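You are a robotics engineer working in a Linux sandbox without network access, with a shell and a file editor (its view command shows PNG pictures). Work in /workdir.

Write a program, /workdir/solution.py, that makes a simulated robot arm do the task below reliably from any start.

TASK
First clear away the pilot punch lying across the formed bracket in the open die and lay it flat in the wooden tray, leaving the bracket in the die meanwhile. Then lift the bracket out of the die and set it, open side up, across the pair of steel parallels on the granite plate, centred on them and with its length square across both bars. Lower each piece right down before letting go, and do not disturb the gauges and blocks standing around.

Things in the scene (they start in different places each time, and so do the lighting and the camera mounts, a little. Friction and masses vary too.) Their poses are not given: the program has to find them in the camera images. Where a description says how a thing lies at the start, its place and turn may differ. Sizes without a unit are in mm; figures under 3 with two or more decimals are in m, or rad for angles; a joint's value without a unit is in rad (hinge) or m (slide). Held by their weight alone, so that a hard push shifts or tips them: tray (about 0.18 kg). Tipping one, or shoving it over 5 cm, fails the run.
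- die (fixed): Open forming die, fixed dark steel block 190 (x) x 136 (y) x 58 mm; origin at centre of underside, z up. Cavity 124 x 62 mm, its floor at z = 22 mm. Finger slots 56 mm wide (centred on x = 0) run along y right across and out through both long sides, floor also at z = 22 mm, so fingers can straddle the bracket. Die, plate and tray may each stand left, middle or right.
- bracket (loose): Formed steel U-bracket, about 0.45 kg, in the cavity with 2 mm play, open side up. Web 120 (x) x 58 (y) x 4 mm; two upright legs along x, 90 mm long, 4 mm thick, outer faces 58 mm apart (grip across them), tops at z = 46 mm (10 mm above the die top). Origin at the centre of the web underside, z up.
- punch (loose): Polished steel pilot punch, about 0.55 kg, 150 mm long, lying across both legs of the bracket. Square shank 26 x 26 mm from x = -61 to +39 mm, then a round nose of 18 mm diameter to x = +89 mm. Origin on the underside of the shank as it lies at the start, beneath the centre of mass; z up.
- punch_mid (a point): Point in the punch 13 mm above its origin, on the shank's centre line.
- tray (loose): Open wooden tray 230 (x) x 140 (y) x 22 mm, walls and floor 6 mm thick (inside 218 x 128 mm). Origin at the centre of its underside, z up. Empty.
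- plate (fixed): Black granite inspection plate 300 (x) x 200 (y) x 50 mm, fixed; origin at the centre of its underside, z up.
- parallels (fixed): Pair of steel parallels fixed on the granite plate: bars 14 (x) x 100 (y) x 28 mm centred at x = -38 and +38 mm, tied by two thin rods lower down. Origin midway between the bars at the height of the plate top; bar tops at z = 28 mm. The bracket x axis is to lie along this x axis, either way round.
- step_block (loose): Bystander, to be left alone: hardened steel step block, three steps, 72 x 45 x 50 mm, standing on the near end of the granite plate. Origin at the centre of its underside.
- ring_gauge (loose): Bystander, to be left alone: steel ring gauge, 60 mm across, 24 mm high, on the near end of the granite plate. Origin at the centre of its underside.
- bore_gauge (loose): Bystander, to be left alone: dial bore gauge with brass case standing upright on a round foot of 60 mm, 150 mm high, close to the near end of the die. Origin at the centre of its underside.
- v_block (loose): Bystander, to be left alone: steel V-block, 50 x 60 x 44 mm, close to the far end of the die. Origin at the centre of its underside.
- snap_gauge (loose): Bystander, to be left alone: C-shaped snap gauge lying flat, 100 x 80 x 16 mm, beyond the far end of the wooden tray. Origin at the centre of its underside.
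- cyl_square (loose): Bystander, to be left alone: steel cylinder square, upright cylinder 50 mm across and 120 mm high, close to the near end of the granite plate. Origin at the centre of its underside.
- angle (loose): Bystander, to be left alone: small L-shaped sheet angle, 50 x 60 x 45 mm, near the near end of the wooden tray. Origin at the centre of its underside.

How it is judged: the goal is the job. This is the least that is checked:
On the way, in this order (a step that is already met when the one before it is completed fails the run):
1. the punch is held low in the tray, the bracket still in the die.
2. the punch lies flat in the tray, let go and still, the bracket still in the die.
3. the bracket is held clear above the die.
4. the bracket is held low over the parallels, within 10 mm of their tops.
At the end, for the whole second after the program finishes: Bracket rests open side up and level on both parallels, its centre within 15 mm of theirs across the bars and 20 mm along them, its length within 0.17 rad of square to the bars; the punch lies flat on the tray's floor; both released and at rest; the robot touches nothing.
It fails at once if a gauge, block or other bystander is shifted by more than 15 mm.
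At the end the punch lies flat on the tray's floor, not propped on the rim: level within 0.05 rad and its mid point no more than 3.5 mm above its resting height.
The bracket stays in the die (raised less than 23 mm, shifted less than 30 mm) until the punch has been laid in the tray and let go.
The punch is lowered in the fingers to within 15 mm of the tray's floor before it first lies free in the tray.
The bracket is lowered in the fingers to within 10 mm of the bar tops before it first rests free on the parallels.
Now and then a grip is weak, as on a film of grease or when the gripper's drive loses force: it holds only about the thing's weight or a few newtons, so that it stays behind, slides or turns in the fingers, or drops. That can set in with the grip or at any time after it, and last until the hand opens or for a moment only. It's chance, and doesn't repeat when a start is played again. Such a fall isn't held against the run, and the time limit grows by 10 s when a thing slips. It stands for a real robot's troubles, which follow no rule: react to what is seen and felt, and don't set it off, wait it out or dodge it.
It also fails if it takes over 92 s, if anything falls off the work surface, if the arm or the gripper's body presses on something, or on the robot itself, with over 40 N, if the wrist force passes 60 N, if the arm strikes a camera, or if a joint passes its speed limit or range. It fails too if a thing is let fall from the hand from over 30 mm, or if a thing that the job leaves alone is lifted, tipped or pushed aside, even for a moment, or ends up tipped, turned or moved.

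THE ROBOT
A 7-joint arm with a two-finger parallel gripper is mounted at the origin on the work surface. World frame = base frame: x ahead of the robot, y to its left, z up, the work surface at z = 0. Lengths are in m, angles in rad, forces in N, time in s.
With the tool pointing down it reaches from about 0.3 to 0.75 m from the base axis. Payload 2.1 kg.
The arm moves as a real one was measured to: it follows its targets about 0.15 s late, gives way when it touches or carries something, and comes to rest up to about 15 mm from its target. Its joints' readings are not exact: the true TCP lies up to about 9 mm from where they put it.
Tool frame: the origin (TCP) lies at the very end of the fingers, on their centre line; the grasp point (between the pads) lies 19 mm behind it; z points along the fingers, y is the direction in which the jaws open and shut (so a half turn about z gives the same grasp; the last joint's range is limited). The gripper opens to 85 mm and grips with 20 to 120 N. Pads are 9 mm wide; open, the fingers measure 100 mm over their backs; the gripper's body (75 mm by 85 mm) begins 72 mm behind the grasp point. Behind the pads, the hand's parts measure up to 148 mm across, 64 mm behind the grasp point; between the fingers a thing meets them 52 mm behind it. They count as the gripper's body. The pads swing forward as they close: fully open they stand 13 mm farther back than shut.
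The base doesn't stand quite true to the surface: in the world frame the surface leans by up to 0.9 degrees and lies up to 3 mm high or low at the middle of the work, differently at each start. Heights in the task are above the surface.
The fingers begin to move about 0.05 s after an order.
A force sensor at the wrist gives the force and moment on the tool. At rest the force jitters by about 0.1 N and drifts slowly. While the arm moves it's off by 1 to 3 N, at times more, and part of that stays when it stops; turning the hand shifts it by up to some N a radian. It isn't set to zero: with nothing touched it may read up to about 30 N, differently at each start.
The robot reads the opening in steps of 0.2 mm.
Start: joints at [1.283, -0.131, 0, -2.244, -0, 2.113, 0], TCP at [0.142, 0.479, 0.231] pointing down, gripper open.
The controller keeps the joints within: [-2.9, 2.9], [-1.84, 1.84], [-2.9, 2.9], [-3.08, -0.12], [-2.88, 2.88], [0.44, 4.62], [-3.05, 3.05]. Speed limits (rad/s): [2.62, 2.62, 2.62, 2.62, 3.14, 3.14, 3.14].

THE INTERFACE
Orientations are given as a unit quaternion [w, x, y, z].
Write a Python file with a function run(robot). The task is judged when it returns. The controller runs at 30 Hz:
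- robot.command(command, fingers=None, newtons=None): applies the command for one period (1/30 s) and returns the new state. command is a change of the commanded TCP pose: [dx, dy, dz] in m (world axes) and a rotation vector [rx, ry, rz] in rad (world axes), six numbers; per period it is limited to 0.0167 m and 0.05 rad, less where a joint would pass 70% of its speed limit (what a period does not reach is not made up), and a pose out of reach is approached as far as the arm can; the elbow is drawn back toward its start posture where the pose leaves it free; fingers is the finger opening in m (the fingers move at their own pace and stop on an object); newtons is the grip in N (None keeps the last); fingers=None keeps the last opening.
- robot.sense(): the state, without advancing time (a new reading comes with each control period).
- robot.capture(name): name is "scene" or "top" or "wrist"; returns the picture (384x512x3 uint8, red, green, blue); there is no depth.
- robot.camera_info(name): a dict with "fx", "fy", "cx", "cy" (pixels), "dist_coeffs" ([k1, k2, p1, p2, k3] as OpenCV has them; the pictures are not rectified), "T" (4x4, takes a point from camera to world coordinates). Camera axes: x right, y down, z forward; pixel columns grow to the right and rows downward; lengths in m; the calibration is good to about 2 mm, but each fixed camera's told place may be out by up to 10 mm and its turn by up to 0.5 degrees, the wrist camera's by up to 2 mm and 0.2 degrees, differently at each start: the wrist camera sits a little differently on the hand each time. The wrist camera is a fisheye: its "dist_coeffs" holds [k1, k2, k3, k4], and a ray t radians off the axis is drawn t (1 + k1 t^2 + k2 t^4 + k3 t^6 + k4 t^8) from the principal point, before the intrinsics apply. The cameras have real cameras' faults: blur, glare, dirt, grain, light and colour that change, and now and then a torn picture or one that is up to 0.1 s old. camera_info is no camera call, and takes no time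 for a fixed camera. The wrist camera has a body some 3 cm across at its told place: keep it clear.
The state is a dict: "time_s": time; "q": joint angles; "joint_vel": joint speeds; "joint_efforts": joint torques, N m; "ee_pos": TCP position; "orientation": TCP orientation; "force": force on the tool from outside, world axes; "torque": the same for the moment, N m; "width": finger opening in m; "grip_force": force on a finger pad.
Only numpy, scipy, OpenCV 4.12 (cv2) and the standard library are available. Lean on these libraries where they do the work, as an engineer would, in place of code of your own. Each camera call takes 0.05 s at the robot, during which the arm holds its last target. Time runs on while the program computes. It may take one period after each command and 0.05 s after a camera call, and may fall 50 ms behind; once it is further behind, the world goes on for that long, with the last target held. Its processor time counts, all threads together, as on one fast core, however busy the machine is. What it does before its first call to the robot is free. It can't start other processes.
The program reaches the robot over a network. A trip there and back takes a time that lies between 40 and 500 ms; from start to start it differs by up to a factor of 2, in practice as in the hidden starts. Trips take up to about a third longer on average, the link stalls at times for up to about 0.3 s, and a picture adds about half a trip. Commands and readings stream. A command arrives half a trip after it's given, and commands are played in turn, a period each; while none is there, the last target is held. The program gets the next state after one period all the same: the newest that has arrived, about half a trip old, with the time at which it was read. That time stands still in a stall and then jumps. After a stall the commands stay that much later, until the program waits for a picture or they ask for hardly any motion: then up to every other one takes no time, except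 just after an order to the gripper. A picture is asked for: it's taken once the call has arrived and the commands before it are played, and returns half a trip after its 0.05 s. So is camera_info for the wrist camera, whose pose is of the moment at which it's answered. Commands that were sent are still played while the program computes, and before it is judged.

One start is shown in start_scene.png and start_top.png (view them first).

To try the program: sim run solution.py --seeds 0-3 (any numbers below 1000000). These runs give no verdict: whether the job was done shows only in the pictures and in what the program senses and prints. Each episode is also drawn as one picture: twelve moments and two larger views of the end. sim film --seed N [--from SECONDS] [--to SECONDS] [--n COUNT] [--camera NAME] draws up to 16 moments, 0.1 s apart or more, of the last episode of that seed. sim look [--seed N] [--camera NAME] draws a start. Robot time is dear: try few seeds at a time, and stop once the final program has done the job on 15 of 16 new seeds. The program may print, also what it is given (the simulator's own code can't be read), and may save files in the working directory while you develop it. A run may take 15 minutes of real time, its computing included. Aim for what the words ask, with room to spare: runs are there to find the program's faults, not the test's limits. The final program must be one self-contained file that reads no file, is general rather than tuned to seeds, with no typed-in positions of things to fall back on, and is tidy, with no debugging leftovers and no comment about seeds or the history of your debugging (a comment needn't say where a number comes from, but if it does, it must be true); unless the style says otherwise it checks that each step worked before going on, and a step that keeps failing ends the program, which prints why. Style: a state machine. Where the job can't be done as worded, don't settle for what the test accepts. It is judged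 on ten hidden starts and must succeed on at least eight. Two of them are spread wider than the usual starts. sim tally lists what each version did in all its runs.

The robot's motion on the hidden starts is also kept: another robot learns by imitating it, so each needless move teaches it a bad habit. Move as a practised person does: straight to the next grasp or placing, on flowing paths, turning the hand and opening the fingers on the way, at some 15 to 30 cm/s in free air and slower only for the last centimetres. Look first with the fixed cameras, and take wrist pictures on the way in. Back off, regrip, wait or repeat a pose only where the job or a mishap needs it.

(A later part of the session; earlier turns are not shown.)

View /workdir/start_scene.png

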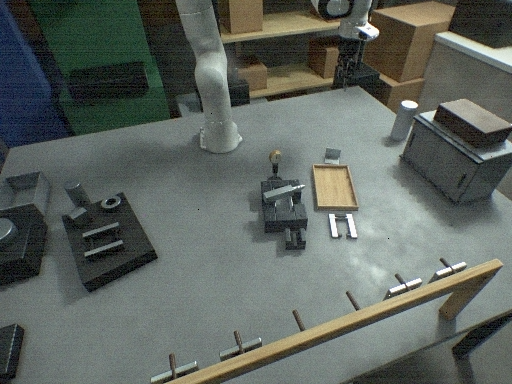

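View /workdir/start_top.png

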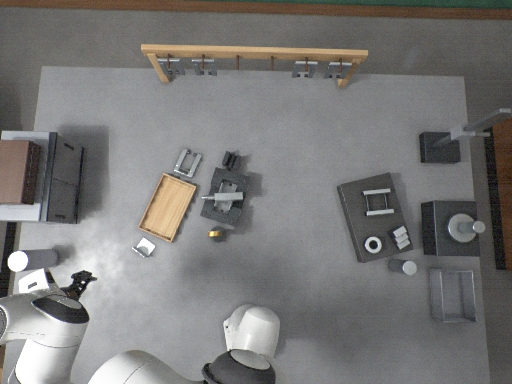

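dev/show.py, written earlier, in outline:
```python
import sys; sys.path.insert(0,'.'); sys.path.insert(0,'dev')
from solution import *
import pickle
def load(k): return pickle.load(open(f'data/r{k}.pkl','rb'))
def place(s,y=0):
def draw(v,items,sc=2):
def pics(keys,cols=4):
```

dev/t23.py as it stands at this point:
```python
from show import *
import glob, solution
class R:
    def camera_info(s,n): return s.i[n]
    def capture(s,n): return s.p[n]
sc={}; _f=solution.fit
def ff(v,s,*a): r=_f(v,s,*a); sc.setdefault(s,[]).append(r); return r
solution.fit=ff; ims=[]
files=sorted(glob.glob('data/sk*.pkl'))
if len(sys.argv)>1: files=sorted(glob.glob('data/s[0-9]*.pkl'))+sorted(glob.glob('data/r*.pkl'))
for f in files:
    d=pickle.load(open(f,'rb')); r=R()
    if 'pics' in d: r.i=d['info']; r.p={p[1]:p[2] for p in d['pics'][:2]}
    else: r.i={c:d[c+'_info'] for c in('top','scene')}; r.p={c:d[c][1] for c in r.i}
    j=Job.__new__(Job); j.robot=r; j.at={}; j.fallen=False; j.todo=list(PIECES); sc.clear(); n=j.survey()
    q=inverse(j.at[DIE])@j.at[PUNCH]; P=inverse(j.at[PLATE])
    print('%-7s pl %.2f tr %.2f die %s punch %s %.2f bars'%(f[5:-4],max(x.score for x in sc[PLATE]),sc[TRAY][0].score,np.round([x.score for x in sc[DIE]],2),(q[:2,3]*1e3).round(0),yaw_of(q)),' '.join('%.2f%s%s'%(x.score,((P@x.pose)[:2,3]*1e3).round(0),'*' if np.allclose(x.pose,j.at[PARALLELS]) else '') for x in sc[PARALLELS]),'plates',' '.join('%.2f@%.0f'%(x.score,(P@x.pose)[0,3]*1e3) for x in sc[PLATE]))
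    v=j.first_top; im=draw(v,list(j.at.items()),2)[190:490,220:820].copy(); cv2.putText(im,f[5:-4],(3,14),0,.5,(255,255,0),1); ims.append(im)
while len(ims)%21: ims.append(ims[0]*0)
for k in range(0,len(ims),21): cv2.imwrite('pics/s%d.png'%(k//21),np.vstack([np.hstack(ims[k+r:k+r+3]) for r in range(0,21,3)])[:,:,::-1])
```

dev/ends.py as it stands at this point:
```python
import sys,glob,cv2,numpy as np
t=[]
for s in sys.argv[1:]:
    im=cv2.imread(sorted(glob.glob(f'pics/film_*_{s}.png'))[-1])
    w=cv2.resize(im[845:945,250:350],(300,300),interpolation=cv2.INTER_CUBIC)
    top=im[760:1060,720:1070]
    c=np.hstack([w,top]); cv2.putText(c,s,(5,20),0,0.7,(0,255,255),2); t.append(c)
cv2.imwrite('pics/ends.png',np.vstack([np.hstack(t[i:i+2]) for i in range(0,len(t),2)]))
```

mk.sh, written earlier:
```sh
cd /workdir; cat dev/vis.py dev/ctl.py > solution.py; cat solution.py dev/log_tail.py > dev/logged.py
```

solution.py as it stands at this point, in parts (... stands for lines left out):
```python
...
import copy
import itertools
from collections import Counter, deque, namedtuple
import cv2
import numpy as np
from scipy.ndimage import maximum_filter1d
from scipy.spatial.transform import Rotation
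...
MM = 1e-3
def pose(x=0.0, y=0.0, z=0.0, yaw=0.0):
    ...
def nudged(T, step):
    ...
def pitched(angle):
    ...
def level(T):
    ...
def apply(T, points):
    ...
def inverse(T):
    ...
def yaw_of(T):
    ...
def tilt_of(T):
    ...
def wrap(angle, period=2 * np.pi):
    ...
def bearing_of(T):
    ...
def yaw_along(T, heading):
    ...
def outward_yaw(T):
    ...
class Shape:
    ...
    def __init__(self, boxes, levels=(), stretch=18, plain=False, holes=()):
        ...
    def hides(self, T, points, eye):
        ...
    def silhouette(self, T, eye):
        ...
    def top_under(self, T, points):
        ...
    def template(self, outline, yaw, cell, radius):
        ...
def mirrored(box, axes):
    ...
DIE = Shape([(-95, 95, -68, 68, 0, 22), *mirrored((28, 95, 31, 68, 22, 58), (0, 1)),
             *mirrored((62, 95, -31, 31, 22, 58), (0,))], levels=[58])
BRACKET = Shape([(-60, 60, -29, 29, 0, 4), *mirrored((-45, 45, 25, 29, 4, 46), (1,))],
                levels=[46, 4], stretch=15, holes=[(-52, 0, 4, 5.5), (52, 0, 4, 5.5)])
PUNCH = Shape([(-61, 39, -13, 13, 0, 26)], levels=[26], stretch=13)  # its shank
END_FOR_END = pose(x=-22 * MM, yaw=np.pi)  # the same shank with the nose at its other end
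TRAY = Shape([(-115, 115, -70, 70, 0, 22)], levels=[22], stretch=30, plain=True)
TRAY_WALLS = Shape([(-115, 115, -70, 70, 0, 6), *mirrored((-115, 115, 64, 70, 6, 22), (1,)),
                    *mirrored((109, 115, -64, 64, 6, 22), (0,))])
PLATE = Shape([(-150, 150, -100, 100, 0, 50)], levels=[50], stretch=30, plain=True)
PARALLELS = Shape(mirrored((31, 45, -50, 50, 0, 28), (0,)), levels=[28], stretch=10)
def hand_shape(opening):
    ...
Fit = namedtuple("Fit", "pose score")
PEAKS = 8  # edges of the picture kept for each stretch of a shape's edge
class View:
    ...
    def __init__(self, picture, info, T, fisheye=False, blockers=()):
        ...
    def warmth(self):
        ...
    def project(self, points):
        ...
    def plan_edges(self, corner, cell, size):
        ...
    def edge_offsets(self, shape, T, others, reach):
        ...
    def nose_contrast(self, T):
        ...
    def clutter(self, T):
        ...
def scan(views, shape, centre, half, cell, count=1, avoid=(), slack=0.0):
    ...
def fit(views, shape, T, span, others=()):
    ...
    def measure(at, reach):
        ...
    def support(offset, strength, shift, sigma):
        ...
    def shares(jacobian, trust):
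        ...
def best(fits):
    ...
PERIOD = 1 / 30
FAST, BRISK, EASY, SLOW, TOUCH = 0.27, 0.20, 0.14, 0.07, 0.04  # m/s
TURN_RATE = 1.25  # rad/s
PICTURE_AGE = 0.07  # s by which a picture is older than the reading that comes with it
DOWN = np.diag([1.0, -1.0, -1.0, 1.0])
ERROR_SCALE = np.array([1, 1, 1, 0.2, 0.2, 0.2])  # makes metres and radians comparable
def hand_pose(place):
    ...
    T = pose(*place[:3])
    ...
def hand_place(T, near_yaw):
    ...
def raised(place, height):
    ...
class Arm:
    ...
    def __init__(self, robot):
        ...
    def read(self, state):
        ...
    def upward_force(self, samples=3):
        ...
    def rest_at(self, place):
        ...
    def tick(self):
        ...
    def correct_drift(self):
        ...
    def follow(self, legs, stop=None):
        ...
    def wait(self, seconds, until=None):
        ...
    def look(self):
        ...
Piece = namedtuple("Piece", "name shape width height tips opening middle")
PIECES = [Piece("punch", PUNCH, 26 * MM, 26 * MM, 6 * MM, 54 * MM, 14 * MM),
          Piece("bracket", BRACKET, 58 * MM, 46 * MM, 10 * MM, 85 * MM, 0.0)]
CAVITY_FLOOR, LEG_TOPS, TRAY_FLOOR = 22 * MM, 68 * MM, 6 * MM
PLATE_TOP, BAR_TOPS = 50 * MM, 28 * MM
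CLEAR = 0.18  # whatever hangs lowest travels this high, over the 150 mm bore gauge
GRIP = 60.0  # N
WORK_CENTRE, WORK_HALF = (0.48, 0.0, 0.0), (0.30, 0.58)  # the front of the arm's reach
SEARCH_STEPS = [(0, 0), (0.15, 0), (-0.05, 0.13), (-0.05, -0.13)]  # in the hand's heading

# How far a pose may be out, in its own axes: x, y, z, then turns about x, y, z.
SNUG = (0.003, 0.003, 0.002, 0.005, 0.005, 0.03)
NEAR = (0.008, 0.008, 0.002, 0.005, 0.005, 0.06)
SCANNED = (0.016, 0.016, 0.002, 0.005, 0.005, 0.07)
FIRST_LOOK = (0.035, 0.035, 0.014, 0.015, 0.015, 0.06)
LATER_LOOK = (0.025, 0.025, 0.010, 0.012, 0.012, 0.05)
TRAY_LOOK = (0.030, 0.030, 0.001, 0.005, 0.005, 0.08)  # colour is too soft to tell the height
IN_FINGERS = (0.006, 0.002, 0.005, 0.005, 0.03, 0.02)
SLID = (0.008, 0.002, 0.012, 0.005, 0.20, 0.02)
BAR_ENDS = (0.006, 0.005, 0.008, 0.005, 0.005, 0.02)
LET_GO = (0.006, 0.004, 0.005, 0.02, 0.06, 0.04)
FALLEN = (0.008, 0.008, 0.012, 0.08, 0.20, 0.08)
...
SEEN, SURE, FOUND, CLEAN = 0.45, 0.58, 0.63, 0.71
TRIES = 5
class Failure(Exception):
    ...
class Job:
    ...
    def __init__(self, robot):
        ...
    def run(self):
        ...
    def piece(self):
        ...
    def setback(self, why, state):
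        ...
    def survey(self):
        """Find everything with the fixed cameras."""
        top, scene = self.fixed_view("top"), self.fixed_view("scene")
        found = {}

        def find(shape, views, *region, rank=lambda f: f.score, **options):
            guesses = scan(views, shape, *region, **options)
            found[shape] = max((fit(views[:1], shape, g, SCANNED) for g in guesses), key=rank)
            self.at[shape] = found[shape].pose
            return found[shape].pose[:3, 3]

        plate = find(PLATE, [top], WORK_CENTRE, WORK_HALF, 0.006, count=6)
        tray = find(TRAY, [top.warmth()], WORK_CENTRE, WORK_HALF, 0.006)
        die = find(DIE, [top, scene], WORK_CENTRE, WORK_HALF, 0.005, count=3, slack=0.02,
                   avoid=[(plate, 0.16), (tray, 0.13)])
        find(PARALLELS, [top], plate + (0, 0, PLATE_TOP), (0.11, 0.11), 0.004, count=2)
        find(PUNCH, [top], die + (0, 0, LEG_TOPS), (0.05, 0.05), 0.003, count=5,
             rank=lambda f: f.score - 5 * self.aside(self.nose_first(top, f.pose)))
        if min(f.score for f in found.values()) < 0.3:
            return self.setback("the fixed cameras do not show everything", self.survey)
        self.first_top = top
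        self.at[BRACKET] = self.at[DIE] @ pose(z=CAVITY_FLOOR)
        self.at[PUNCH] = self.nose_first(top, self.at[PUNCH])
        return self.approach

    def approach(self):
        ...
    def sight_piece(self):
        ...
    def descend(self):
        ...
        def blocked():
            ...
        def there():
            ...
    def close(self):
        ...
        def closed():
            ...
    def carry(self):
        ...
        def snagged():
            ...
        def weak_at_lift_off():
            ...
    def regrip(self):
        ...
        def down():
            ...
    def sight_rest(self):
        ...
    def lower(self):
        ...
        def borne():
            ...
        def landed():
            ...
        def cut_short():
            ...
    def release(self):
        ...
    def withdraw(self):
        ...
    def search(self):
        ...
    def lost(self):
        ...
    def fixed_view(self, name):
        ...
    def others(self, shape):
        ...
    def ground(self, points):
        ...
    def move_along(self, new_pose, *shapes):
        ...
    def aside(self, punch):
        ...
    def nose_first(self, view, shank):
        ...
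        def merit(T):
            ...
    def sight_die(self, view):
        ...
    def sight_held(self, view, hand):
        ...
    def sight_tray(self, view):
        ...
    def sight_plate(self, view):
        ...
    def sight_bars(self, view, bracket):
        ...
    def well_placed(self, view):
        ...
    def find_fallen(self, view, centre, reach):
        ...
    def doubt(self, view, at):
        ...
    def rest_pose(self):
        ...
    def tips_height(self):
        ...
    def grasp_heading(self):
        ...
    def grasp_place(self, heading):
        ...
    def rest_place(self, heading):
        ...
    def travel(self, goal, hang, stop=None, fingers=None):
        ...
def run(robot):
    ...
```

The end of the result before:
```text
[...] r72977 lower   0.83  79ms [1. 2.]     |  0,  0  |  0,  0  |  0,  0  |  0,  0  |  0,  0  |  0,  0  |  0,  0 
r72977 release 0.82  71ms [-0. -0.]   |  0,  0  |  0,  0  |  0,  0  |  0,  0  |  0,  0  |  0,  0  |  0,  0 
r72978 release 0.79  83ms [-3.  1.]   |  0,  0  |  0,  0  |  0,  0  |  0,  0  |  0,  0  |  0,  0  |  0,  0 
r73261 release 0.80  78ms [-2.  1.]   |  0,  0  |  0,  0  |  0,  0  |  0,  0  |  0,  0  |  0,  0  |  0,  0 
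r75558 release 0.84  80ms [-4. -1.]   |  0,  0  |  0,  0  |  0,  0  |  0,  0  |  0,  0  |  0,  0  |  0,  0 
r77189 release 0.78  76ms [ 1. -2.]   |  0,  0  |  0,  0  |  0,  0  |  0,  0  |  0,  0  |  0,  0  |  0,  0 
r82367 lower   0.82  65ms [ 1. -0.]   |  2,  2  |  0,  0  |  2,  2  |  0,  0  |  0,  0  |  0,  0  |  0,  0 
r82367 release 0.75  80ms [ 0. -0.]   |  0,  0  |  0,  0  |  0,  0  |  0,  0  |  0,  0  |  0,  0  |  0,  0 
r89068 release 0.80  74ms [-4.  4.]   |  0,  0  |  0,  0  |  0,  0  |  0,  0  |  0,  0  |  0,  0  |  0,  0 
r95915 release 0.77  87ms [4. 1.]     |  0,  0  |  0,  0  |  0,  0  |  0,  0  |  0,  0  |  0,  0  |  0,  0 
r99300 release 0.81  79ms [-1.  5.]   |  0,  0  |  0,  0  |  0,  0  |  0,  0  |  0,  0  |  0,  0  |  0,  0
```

```bash
cd /workdir && cat > dev/t24.py <<'E'
from show import *
import glob,time
for f in sorted(glob.glob('data/s*.pkl'))+sorted(glob.glob('data/r*.pkl')):
    d=pickle.load(open(f,'rb'))
    i,p=(d['info']['top'],d['pics'][0][2]) if 'pics' in d else (d['top_info'],d['top'][1])
    v=View(p,i,i['T']); o=copy.copy(v); o.shade=cv2.morphologyEx(v.shade,cv2.MORPH_OPEN,np.ones((7,7),np.uint8))
    a=best(fit([v],PLATE,g,SCANNED) for g in scan([v],PLATE,WORK_CENTRE,WORK_HALF,.006,6))
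    fs=[fit([o],PLATE,g,SCANNED) for g in scan([o],PLATE,WORK_CENTRE,WORK_HALF,.006,6)]; b=best(fs)
    r=max([x.score for x in fs if np.linalg.norm((x.pose-b.pose)[:2,3])>.012],default=0)
    print('%-7s %.2f %.2f/%.2f %-10s'%(f[5:-4],a.score,b.score,r,((inverse(a.pose)@b.pose)[:2,3]*1e3).round().astype(int)),end='\n' if hash(f)%1==0 else '')
E
python3 dev/t24.py | column -c 170
```

```text
bash: column: command not found
Exception ignored on flushing sys.stdout:
BrokenPipeError: [Errno 32] Broken pipe
```

```bash
cd /workdir && python3 dev/t24.py | paste - - -
```

```text
s0      0.71 0.69/0.36 [0 0]     	s1      0.72 0.71/0.55 [0 0]     	s10     0.79 0.79/0.47 [0 0]     
s11     0.63 0.62/0.34 [0 0]     	s12     0.48 0.45/0.36 [-1  2]   	s13     0.76 0.75/0.34 [0 0]     
s14     0.64 0.62/0.39 [0 0]     	s15     0.64 0.62/0.42 [0 0]     	s2      0.77 0.72/0.49 [1 0]     
s3      0.72 0.68/0.45 [0 0]     	s4      0.57 0.57/0.42 [-1  0]   	s5      0.66 0.67/0.49 [0 0]     
s6      0.78 0.79/0.46 [0 0]     	s7      0.62 0.64/0.36 [0 0]     	s8      0.72 0.73/0.59 [0 0]     
s9      0.77 0.71/0.29 [0 0]     	sk06016 0.58 0.57/0.47 [0 0]     	sk07498 0.63 0.65/0.37 [0 0]     
sk11125 0.67 0.67/0.61 [0 0]     	sk13052 0.46 0.45/0.38 [ 0 -2]   	sk18016 0.66 0.64/0.48 [0 0]     
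sk18044 0.57 0.57/0.46 [0 0]     	sk19198 0.52 0.45/0.39 [1 2]     	sk25536 0.66 0.69/0.52 [0 0]     
sk26362 0.66 0.68/0.46 [0 1]     	sk27831 0.64 0.65/0.51 [0 0]     	sk37411 0.53 0.52/0.46 [0 0]     
sk39730 0.74 0.74/0.45 [0 0]     	sk41466 0.46 0.47/0.33 [0 0]     	sk43465 0.81 0.82/0.47 [0 0]     
sk44446 0.67 0.69/0.43 [-2  0]   	sk45007 0.74 0.71/0.65 [0 0]     	sk49158 0.45 0.46/0.30 [ 0 -1]   
sk51719 0.61 0.62/0.41 [0 0]     	sk54803 0.53 0.54/0.33 [0 0]     	sk55936 0.46 0.44/0.27 [0 0]     
sk56033 0.55 0.54/0.43 [0 0]     	sk56085 0.64 0.65/0.43 [0 0]     	sk57843 0.59 0.51/0.45 [ 0 -1]   
sk58668 0.70 0.71/0.38 [0 0]     	sk59305 0.62 0.54/0.42 [0 0]     	sk59455 0.71 0.67/0.41 [0 0]     
sk61087 0.62 0.62/0.51 [0 0]     	sk61607 0.59 0.61/0.40 [0 0]     	sk61975 0.58 0.48/0.42 [0 0]     
sk63660 0.73 0.71/0.33 [0 0]     	sk65093 0.56 0.52/0.50 [0 0]     	sk68902 0.62 0.62/0.41 [0 0]     
sk70760 0.74 0.76/0.48 [0 0]     	sk71406 0.75 0.74/0.38 [0 0]     	sk74228 0.70 0.72/0.58 [0 0]     
sk75697 0.48 0.44/0.43 [1 0]     	sk77728 0.64 0.63/0.47 [0 0]     	sk82670 0.72 0.72/0.53 [-1  0]   
sk84259 0.61 0.53/0.45 [0 0]     	sk90632 0.75 0.72/0.45 [1 0]     	sk99206 0.85 0.84/0.51 [0 0]     
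r01029  0.59 0.58/0.48 [0 1]     	r07780  0.72 0.70/0.53 [0 0]     	r09757  0.65 0.64/0.47 [ 0 -1]   
r14020  0.65 0.64/0.39 [0 0]     	r20826  0.74 0.75/0.20 [0 0]     	r24499  0.72 0.71/0.55 [0 0]     
r31059  0.66 0.63/0.43 [0 0]     	r42995  0.76 0.76/0.35 [0 0]     	r44582  0.79 0.77/0.39 [0 0]     
r45173  0.63 0.64/0.37 [0 0]     	r46197  0.75 0.69/0.00 [ 0 -1]   	r47804  0.48 0.45/0.37 [-1  1]   
r56130  0.64 0.62/0.44 [0 0]     	r57721  0.65 0.64/0.33 [0 0]     	r63888  0.71 0.68/0.41 [0 0]     
r68883  0.63 0.62/0.31 [0 0]     	r72977  0.61 0.60/0.40 [ 0 -1]   	r72978  0.61 0.60/0.40 [ 0 -1]   
r73261  0.76 0.77/0.53 [0 0]     	r75558  0.73 0.74/0.59 [0 0]     	r77189  0.79 0.78/0.43 [0 0]     
r82367  0.57 0.57/0.33 [0 0]     	r89068  0.76 0.71/0.39 [0 0]     	r90275  0.77 0.78/0.45 [0 0]     
r95915  0.66 0.67/0.49 [0 0]     	r99300  0.57 0.57/0.43 [0 0]     	r99919  0.71 0.69/0.36 [0 0]
```

```bash
cd /workdir && cat > dev/t24.py <<'E'
from show import *
import glob,time
for f in sorted(glob.glob('data/s*.pkl'))+sorted(glob.glob('data/r*.pkl')):
    d=pickle.load(open(f,'rb'))
    V={c:(View(d['pics'][n][2],d['info'][c],d['info'][c]['T']) if 'pics' in d else View(d[c][1],d[c+'_info'],d[c+'_info']['T'])) for n,c in enumerate(('top','scene'))}
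    v=V['top']; fs=[fit([v],PLATE,g,SCANNED) for g in scan([v],PLATE,WORK_CENTRE,WORK_HALF,.006,6)]; a=best(fs)
    gs=[Fit(x.pose,x.score+fit([V['scene']],PLATE,x.pose,(.016,.016,.006,.005,.005,.02)).score) for x in fs]; b=best(gs)
    rv=lambda b,fs:b.score-max([x.score for x in fs if np.linalg.norm((x.pose-b.pose)[:2,3])>.012],default=0)
    print('%-7s %.2f %.2f %-10s'%(f[5:-4],rv(a,fs),rv(b,gs),((inverse(a.pose)@b.pose)[:2,3]*1e3).round().astype(int)))
E
python3 dev/t24.py | paste - - - -
```

```text
s0      0.34 0.55 [0 0]     	s1      0.16 0.17 [0 0]     	s10     0.31 0.69 [0 0]     	s11     0.28 0.52 [0 0]     
s12     0.12 0.41 [0 0]     	s13     0.24 0.57 [0 0]     	s14     0.25 0.26 [0 0]     	s15     0.19 0.18 [0 0]     
s2      0.37 0.64 [0 0]     	s3      0.30 0.48 [0 0]     	s4      0.10 0.41 [0 0]     	s5      0.20 0.44 [0 0]     
s6      0.20 0.20 [0 0]     	s7      0.25 0.47 [0 0]     	s8      0.13 0.14 [0 0]     	s9      0.20 0.64 [0 0]     
sk06016 0.13 0.13 [0 0]     	sk07498 0.25 0.60 [0 0]     	sk11125 0.05 0.05 [0 0]     	sk13052 0.06 0.13 [0 0]     
sk18016 0.17 0.17 [0 0]     	sk18044 0.09 0.31 [0 0]     	sk19198 0.06 0.19 [36  0]   	sk25536 0.14 0.13 [0 0]     
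sk26362 0.18 0.18 [0 0]     	sk27831 0.13 0.38 [0 0]     	sk37411 0.06 0.30 [0 0]     	sk39730 0.23 0.24 [0 0]     
sk41466 0.06 0.31 [0 0]     	sk43465 0.32 0.62 [0 0]     	sk44446 0.22 0.22 [0 0]     	sk45007 0.08 0.37 [0 0]     
sk49158 0.15 0.34 [ 0 -1]   	sk51719 0.15 0.15 [0 0]     	sk54803 0.18 0.40 [0 0]     	sk55936 0.05 0.34 [0 0]     
sk56033 0.11 0.40 [0 0]     	sk56085 0.19 0.51 [0 0]     	sk57843 0.13 0.13 [0 0]     	sk58668 0.28 0.61 [0 0]     
sk59305 0.13 0.28 [0 0]     	sk59455 0.24 0.24 [0 0]     	sk61087 0.10 0.31 [0 0]     	sk61607 0.17 0.62 [0 0]     
sk61975 0.10 0.13 [0 0]     	sk63660 0.37 0.39 [0 0]     	sk65093 0.06 0.05 [0 0]     	sk68902 0.21 0.43 [0 0]     
sk70760 0.20 0.21 [0 0]     	sk71406 0.29 0.30 [0 0]     	sk74228 0.07 0.35 [0 0]     	sk75697 0.01 0.01 [0 0]     
sk77728 0.14 0.46 [0 0]     	sk82670 0.17 0.48 [0 0]     	sk84259 0.26 0.26 [0 0]     	sk90632 0.28 0.60 [0 0]     
sk99206 0.29 0.68 [0 0]     	r01029  0.11 0.12 [0 0]     	r07780  0.11 0.11 [0 0]     	r09757  0.17 0.18 [0 0]     
r14020  0.27 0.27 [0 0]     	r20826  0.34 0.66 [0 0]     	r24499  0.17 0.17 [0 0]     	r31059  0.23 0.47 [0 0]     
r42995  0.22 0.51 [0 0]     	r44582  0.38 0.89 [0 0]     	r45173  0.25 0.49 [0 0]     	r46197  0.20 0.63 [0 0]     
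r47804  0.12 0.39 [0 0]     	r56130  0.21 0.20 [0 0]     	r57721  0.30 0.69 [0 0]     	r63888  0.29 0.46 [0 0]     
r68883  0.32 0.67 [0 0]     	r72977  0.23 0.22 [0 0]     	r72978  0.23 0.22 [0 0]     	r73261  0.19 0.21 [0 0]     
r75558  0.15 0.16 [0 0]     	r77189  0.23 0.24 [0 0]     	r82367  0.20 0.46 [0 0]     	r89068  0.31 0.64 [0 0]     
r90275  0.30 0.67 [0 0]     	r95915  0.20 0.47 [0 0]     	r99300  0.10 0.40 [0 0]     	r99919  0.34 0.57 [0 0]
```

```bash
cd /workdir && python3 - <<'E'
p='dev/ctl.py'; s=open(p).read()
for a,b in [
("        plate = find(PLATE, [top], WORK_CENTRE, WORK_HALF, 0.006, count=6)\n",
"""        # From the top alone, a shadow can pass for the dark plate's edge.
        plate = find(PLATE, [top], WORK_CENTRE, WORK_HALF, 0.006, count=6,
                     rank=lambda f: f.score + fit([scene], PLATE, f.pose, OTHER_CAMERA).score)
"""),
("FIRST_LOOK = (","OTHER_CAMERA = (0.016, 0.016, 0.006, 0.005, 0.005, 0.02)\nFIRST_LOOK = ("),
]:
    assert s.count(a)==1,a; s=s.replace(a,b)
open(p,'w').write(s)
E
sh dev/mk.sh; awk 'length>100' solution.py; (python3 dev/t23.py x; python3 dev/t23.py) | grep -oE '\[ ?[0-9]+\. +-?[0-9]+\.\]\*' | tr -d '[' | awk '{print $1+0}' | sort -n | sed -n '1p;$p'
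md5sum solution.py; sim run solution.py --seeds 407,600-606 | grep -v "drawn\|printed"; python3 dev/ends.py 407 600 601 602 603 604 605 606; ls pics/film*407*
```

```text
39
64
93eb2d4110dc6d81c95075a4acc02d4d  solution.py
seed 407: ran (23.55 s, 0.74 s of it while the program computed)
  peaks (forces smoothed over 0.04 s; joint_speed as a share of its limit): {'wrist_N': 14.93, 'joint_speed': 0.3}
    Done: the punch is in the tray and the bracket on the parallels.
seed 600: ran (24.32 s, 0.78 s of it while the program computed)
  peaks (forces smoothed over 0.04 s; joint_speed as a share of its limit): {'wrist_N': 11.99, 'joint_speed': 0.31}
    Done: the punch is in the tray and the bracket on the parallels.
seed 601: ran (21.32 s, 0.69 s of it while the program computed)
  peaks (forces smoothed over 0.04 s; joint_speed as a share of its limit): {'wrist_N': 15.89, 'joint_speed': 0.36}
    Done: the punch is in the tray and the bracket on the parallels.
seed 602: ran (22.36 s, 0.77 s of it while the program computed)
  peaks (forces smoothed over 0.04 s; joint_speed as a share of its limit): {'wrist_N': 9.59, 'joint_speed': 0.25}
    Done: the punch is in the tray and the bracket on the parallels.
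seed 603: ran (20.3 s, 0.72 s of it while the program computed)
  peaks (forces smoothed over 0.04 s; joint_speed as a share of its limit): {'wrist_N': 10.66, 'joint_speed': 0.49}
    Done: the punch is in the tray and the bracket on the parallels.
seed 604: ran (25.09 s, 0.86 s of it while the program computed)
  peaks (forces smoothed over 0.04 s; joint_speed as a share of its limit): {'wrist_N': 10.59, 'joint_speed': 0.41}
    Done: the punch is in the tray and the bracket on the parallels.
seed 605: ran (20.37 s, 0.78 s of it while the program computed)
  peaks (forces smoothed over 0.04 s; joint_speed as a share of its limit): {'wrist_N': 10.53, 'joint_speed': 0.48}
    Done: the punch is in the tray and the bracket on the parallels.
seed 606: ran (25.55 s, 0.68 s of it while the program computed)
  peaks (forces smoothed over 0.04 s; joint_speed as a share of its limit): {'wrist_N': 11.91, 'joint_speed': 0.42}
    Done: the punch is in the tray and the bracket on the parallels.
8 run
pics/film_101_407.png
pics/film_150_407.png
```

View /workdir/pics/ends.png

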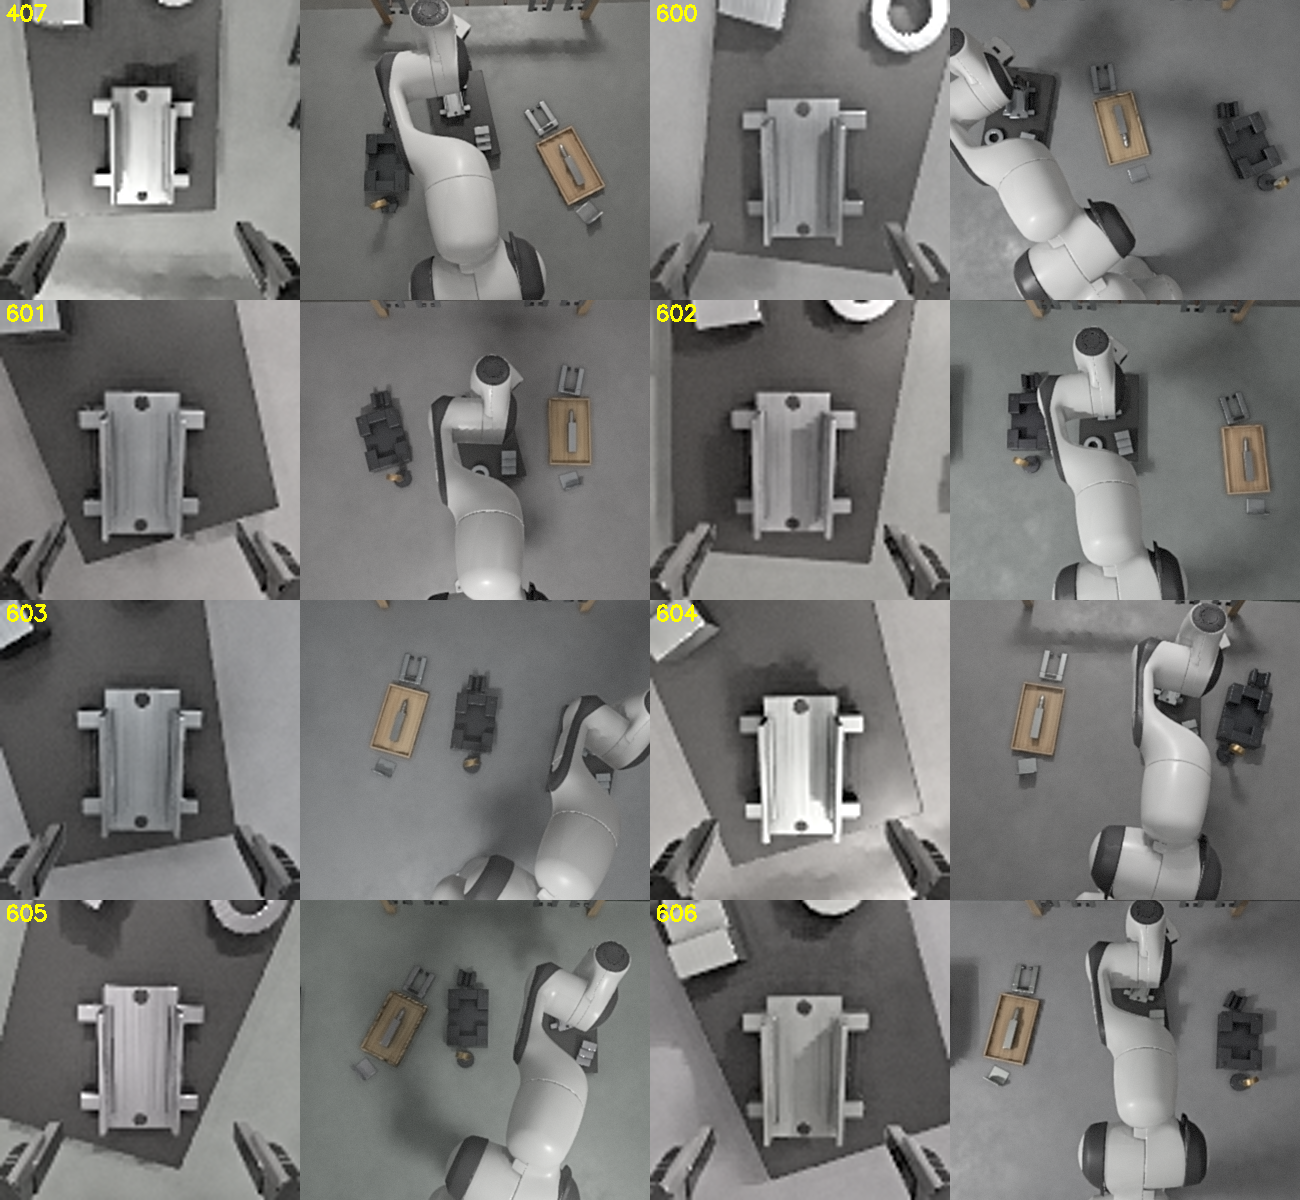

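```bash
cd /workdir && sim run solution.py --seeds 607-615 | grep -v "drawn\|printed"; python3 dev/ends.py 607 608 609 610 611 612 613 614 615 615; md5sum solution.py; sim tally | tail -13
```

View /workdir/pics/ends.png

```text
seed 607: ran (29.51 s, 2.07 s of it while the program computed)
  peaks (forces smoothed over 0.04 s; joint_speed as a share of its limit): {'wrist_N': 11.97, 'joint_speed': 0.39}
    20.1 s, the bracket does not lie as it should
    Done: the punch is in the tray and the bracket on the parallels.
seed 608: ran (24.67 s, 0.78 s of it while the program computed)
  peaks (forces smoothed over 0.04 s; joint_speed as a share of its limit): {'wrist_N': 11.28, 'joint_speed': 0.26}
    Done: the punch is in the tray and the bracket on the parallels.
seed 609: ran (22.45 s, 0.64 s of it while the program computed)
  peaks (forces smoothed over 0.04 s; joint_speed as a share of its limit): {'wrist_N': 10.36, 'joint_speed': 0.5}
    14.4 s, the grip on the bracket went weak
    Done: the punch is in the tray and the bracket on the parallels.
seed 610: ran (23.15 s, 0.63 s of it while the program computed)
  peaks (forces smoothed over 0.04 s; joint_speed as a share of its limit): {'wrist_N': 12.25, 'joint_speed': 0.25}
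    4.1 s, the grip on the punch went weak
    Done: the punch is in the tray and the bracket on the parallels.
seed 611: ran (22.07 s, 0.73 s of it while the program computed)
  peaks (forces smoothed over 0.04 s; joint_speed as a share of its limit): {'wrist_N': 12.79, 'joint_speed': 0.33}
    Done: the punch is in the tray and the bracket on the parallels.
seed 612: ran (20.67 s, 0.64 s of it while the program computed)
  peaks (forces smoothed over 0.04 s; joint_speed as a share of its limit): {'wrist_N': 10.03, 'joint_speed': 0.49}
    Done: the punch is in the tray and the bracket on the parallels.
seed 613: ran (25.47 s, 0.68 s of it while the program computed)
  peaks (forces smoothed over 0.04 s; joint_speed as a share of its limit): {'wrist_N': 13.04, 'joint_speed': 0.39}
    Done: the punch is in the tray and the bracket on the parallels.
seed 614: ran (25.63 s, 0.74 s of it while the program computed)
  peaks (forces smoothed over 0.04 s; joint_speed as a share of its limit): {'wrist_N': 11.55, 'joint_speed': 0.4}
    Done: the punch is in the tray and the bracket on the parallels.
seed 615: ran (22.87 s, 0.73 s of it while the program computed)
  peaks (forces smoothed over 0.04 s; joint_speed as a share of its limit): {'wrist_N': 11.28, 'joint_speed': 0.28}
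    Done: the punch is in the tray and the bracket on the parallels.
9 run
93eb2d4110dc6d81c95075a4acc02d4d  solution.py
versions 1-11: 50 runs
version 12, solution.py: 16 runs, on seeds 100-115; peak wrist force 16 N, highest fall 0 mm, largest shift of a thing to be left alone 0 mm
version 13, solution.py: 9 runs, on seeds 113,200-207; peak wrist force 14 N, highest fall 0 mm, largest shift of a thing to be left alone 0 mm
version 14, dev/logged.py: 1 runs, on seeds 203; peak wrist force 10 N, highest fall 0 mm, largest shift of a thing to be left alone 0 mm
version 15, solution.py: 8 runs, on seeds 203,300-306; peak wrist force 14 N, highest fall 0 mm, largest shift of a thing to be left alone 0 mm
version 16, dev/logged.py: 3 runs, on seeds 302,304,306; peak wrist force 12 N, highest fall 0 mm, largest shift of a thing to be left alone 0 mm
version 17, dev/injected3.py: 1 runs, on seeds 304; peak wrist force 10 N, highest fall 0 mm, largest shift of a thing to be left alone 0 mm
version 18, dev/logged.py: 3 runs, on seeds 302,304,306; peak wrist force 14 N, highest fall 0 mm, largest shift of a thing to be left alone 0 mm
version 19, dev/logged.py: 1 runs, on seeds 302; peak wrist force 12 N, highest fall 0 mm, largest shift of a thing to be left alone 0 mm
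version 20, dev/injected3.py: 1 runs, on seeds 304; peak wrist force 12 N, highest fall 0 mm, largest shift of a thing to be left alone 0 mm
version 21, solution.py: 8 runs, on seeds 400-407; peak wrist force 17 N, highest fall 9 mm, largest shift of a thing to be left alone 0 mm
version 22, dev/cap2.py: 41 runs, on seeds 407,500-539; peak wrist force 0 N, highest fall 0 mm, largest shift of a thing to be left alone 0 mm
version 23, solution.py as it stands: 17 runs, on seeds 407,600-615; peak wrist force 16 N, highest fall 0 mm, largest shift of a thing to be left alone 0 mm
```

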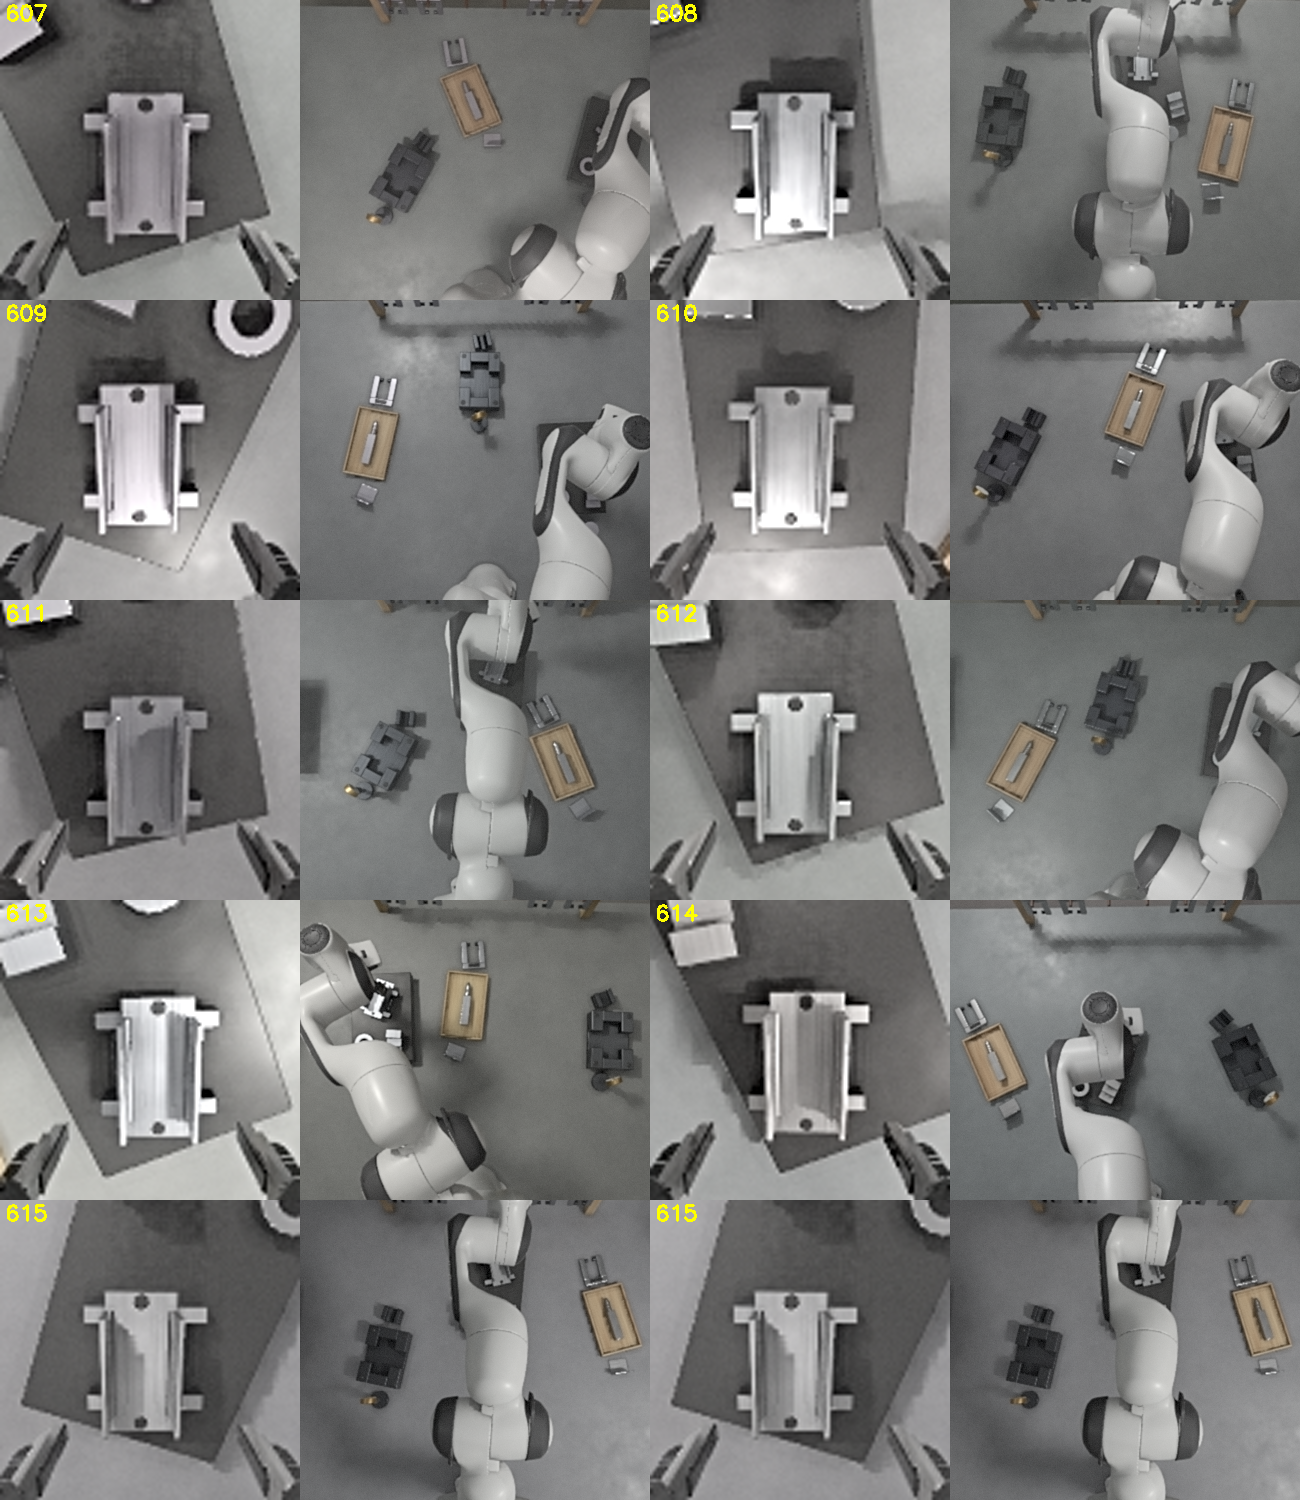

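```bash
cd /workdir && f=$(sim film --seed 607 --from 16.5 --to 21.5 --n 12 --camera wrist | awk '{print $2}'); python3 - "$f" <<'E'
import cv2,sys,numpy as np
im=cv2.imread(sys.argv[1]); h,w=225,300
t=[cv2.resize(im[r*h+70:r*h+150,c*w+110:c*w+190],(320,320),interpolation=cv2.INTER_CUBIC) for r in range(3) for c in range(4)]
cv2.imwrite('pics/a.png',np.vstack([np.hstack(t[i:i+4]) for i in (0,4,8)]))
E
```

View /workdir/pics/a.png

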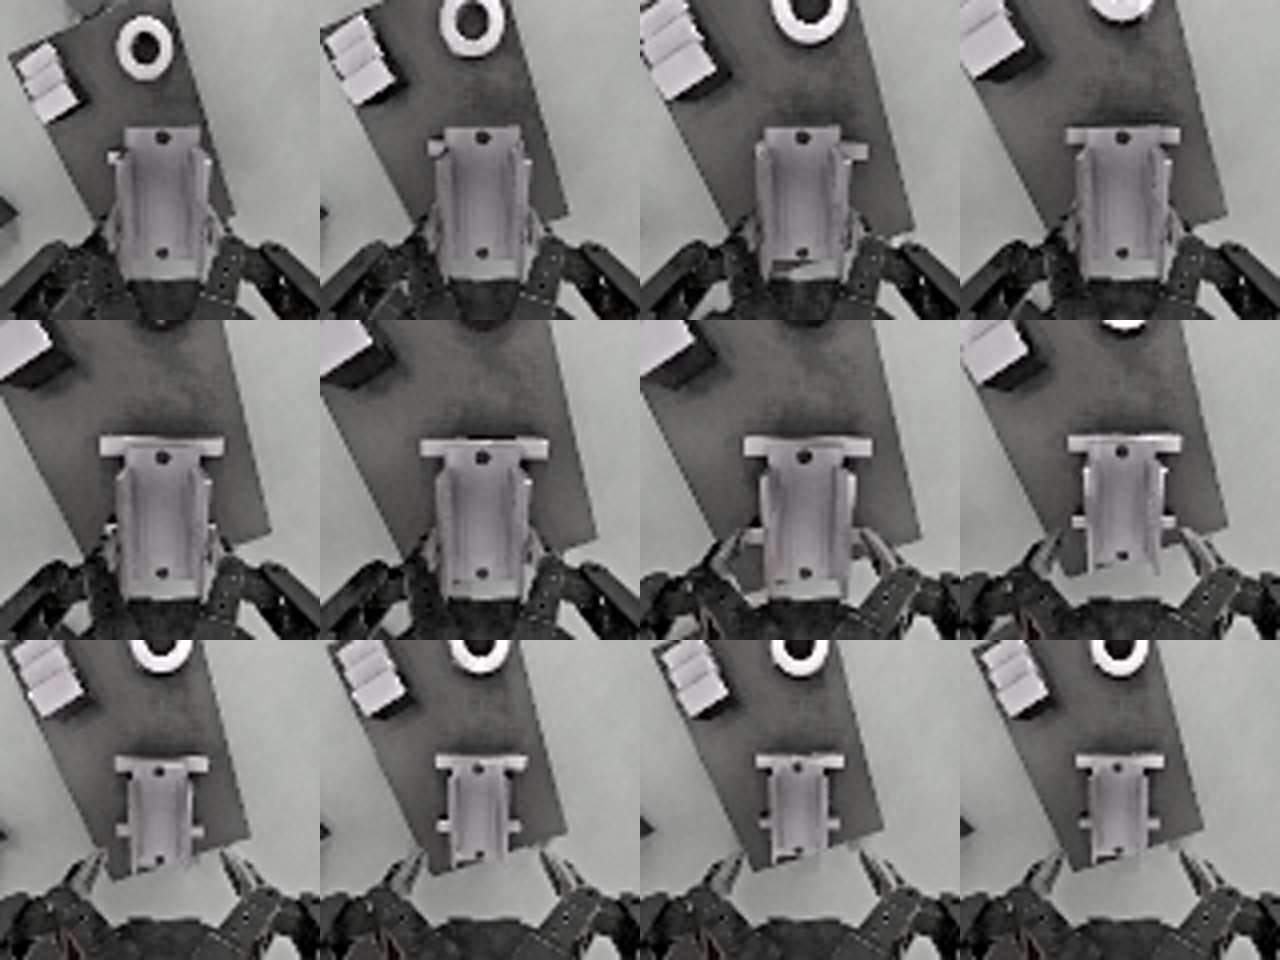

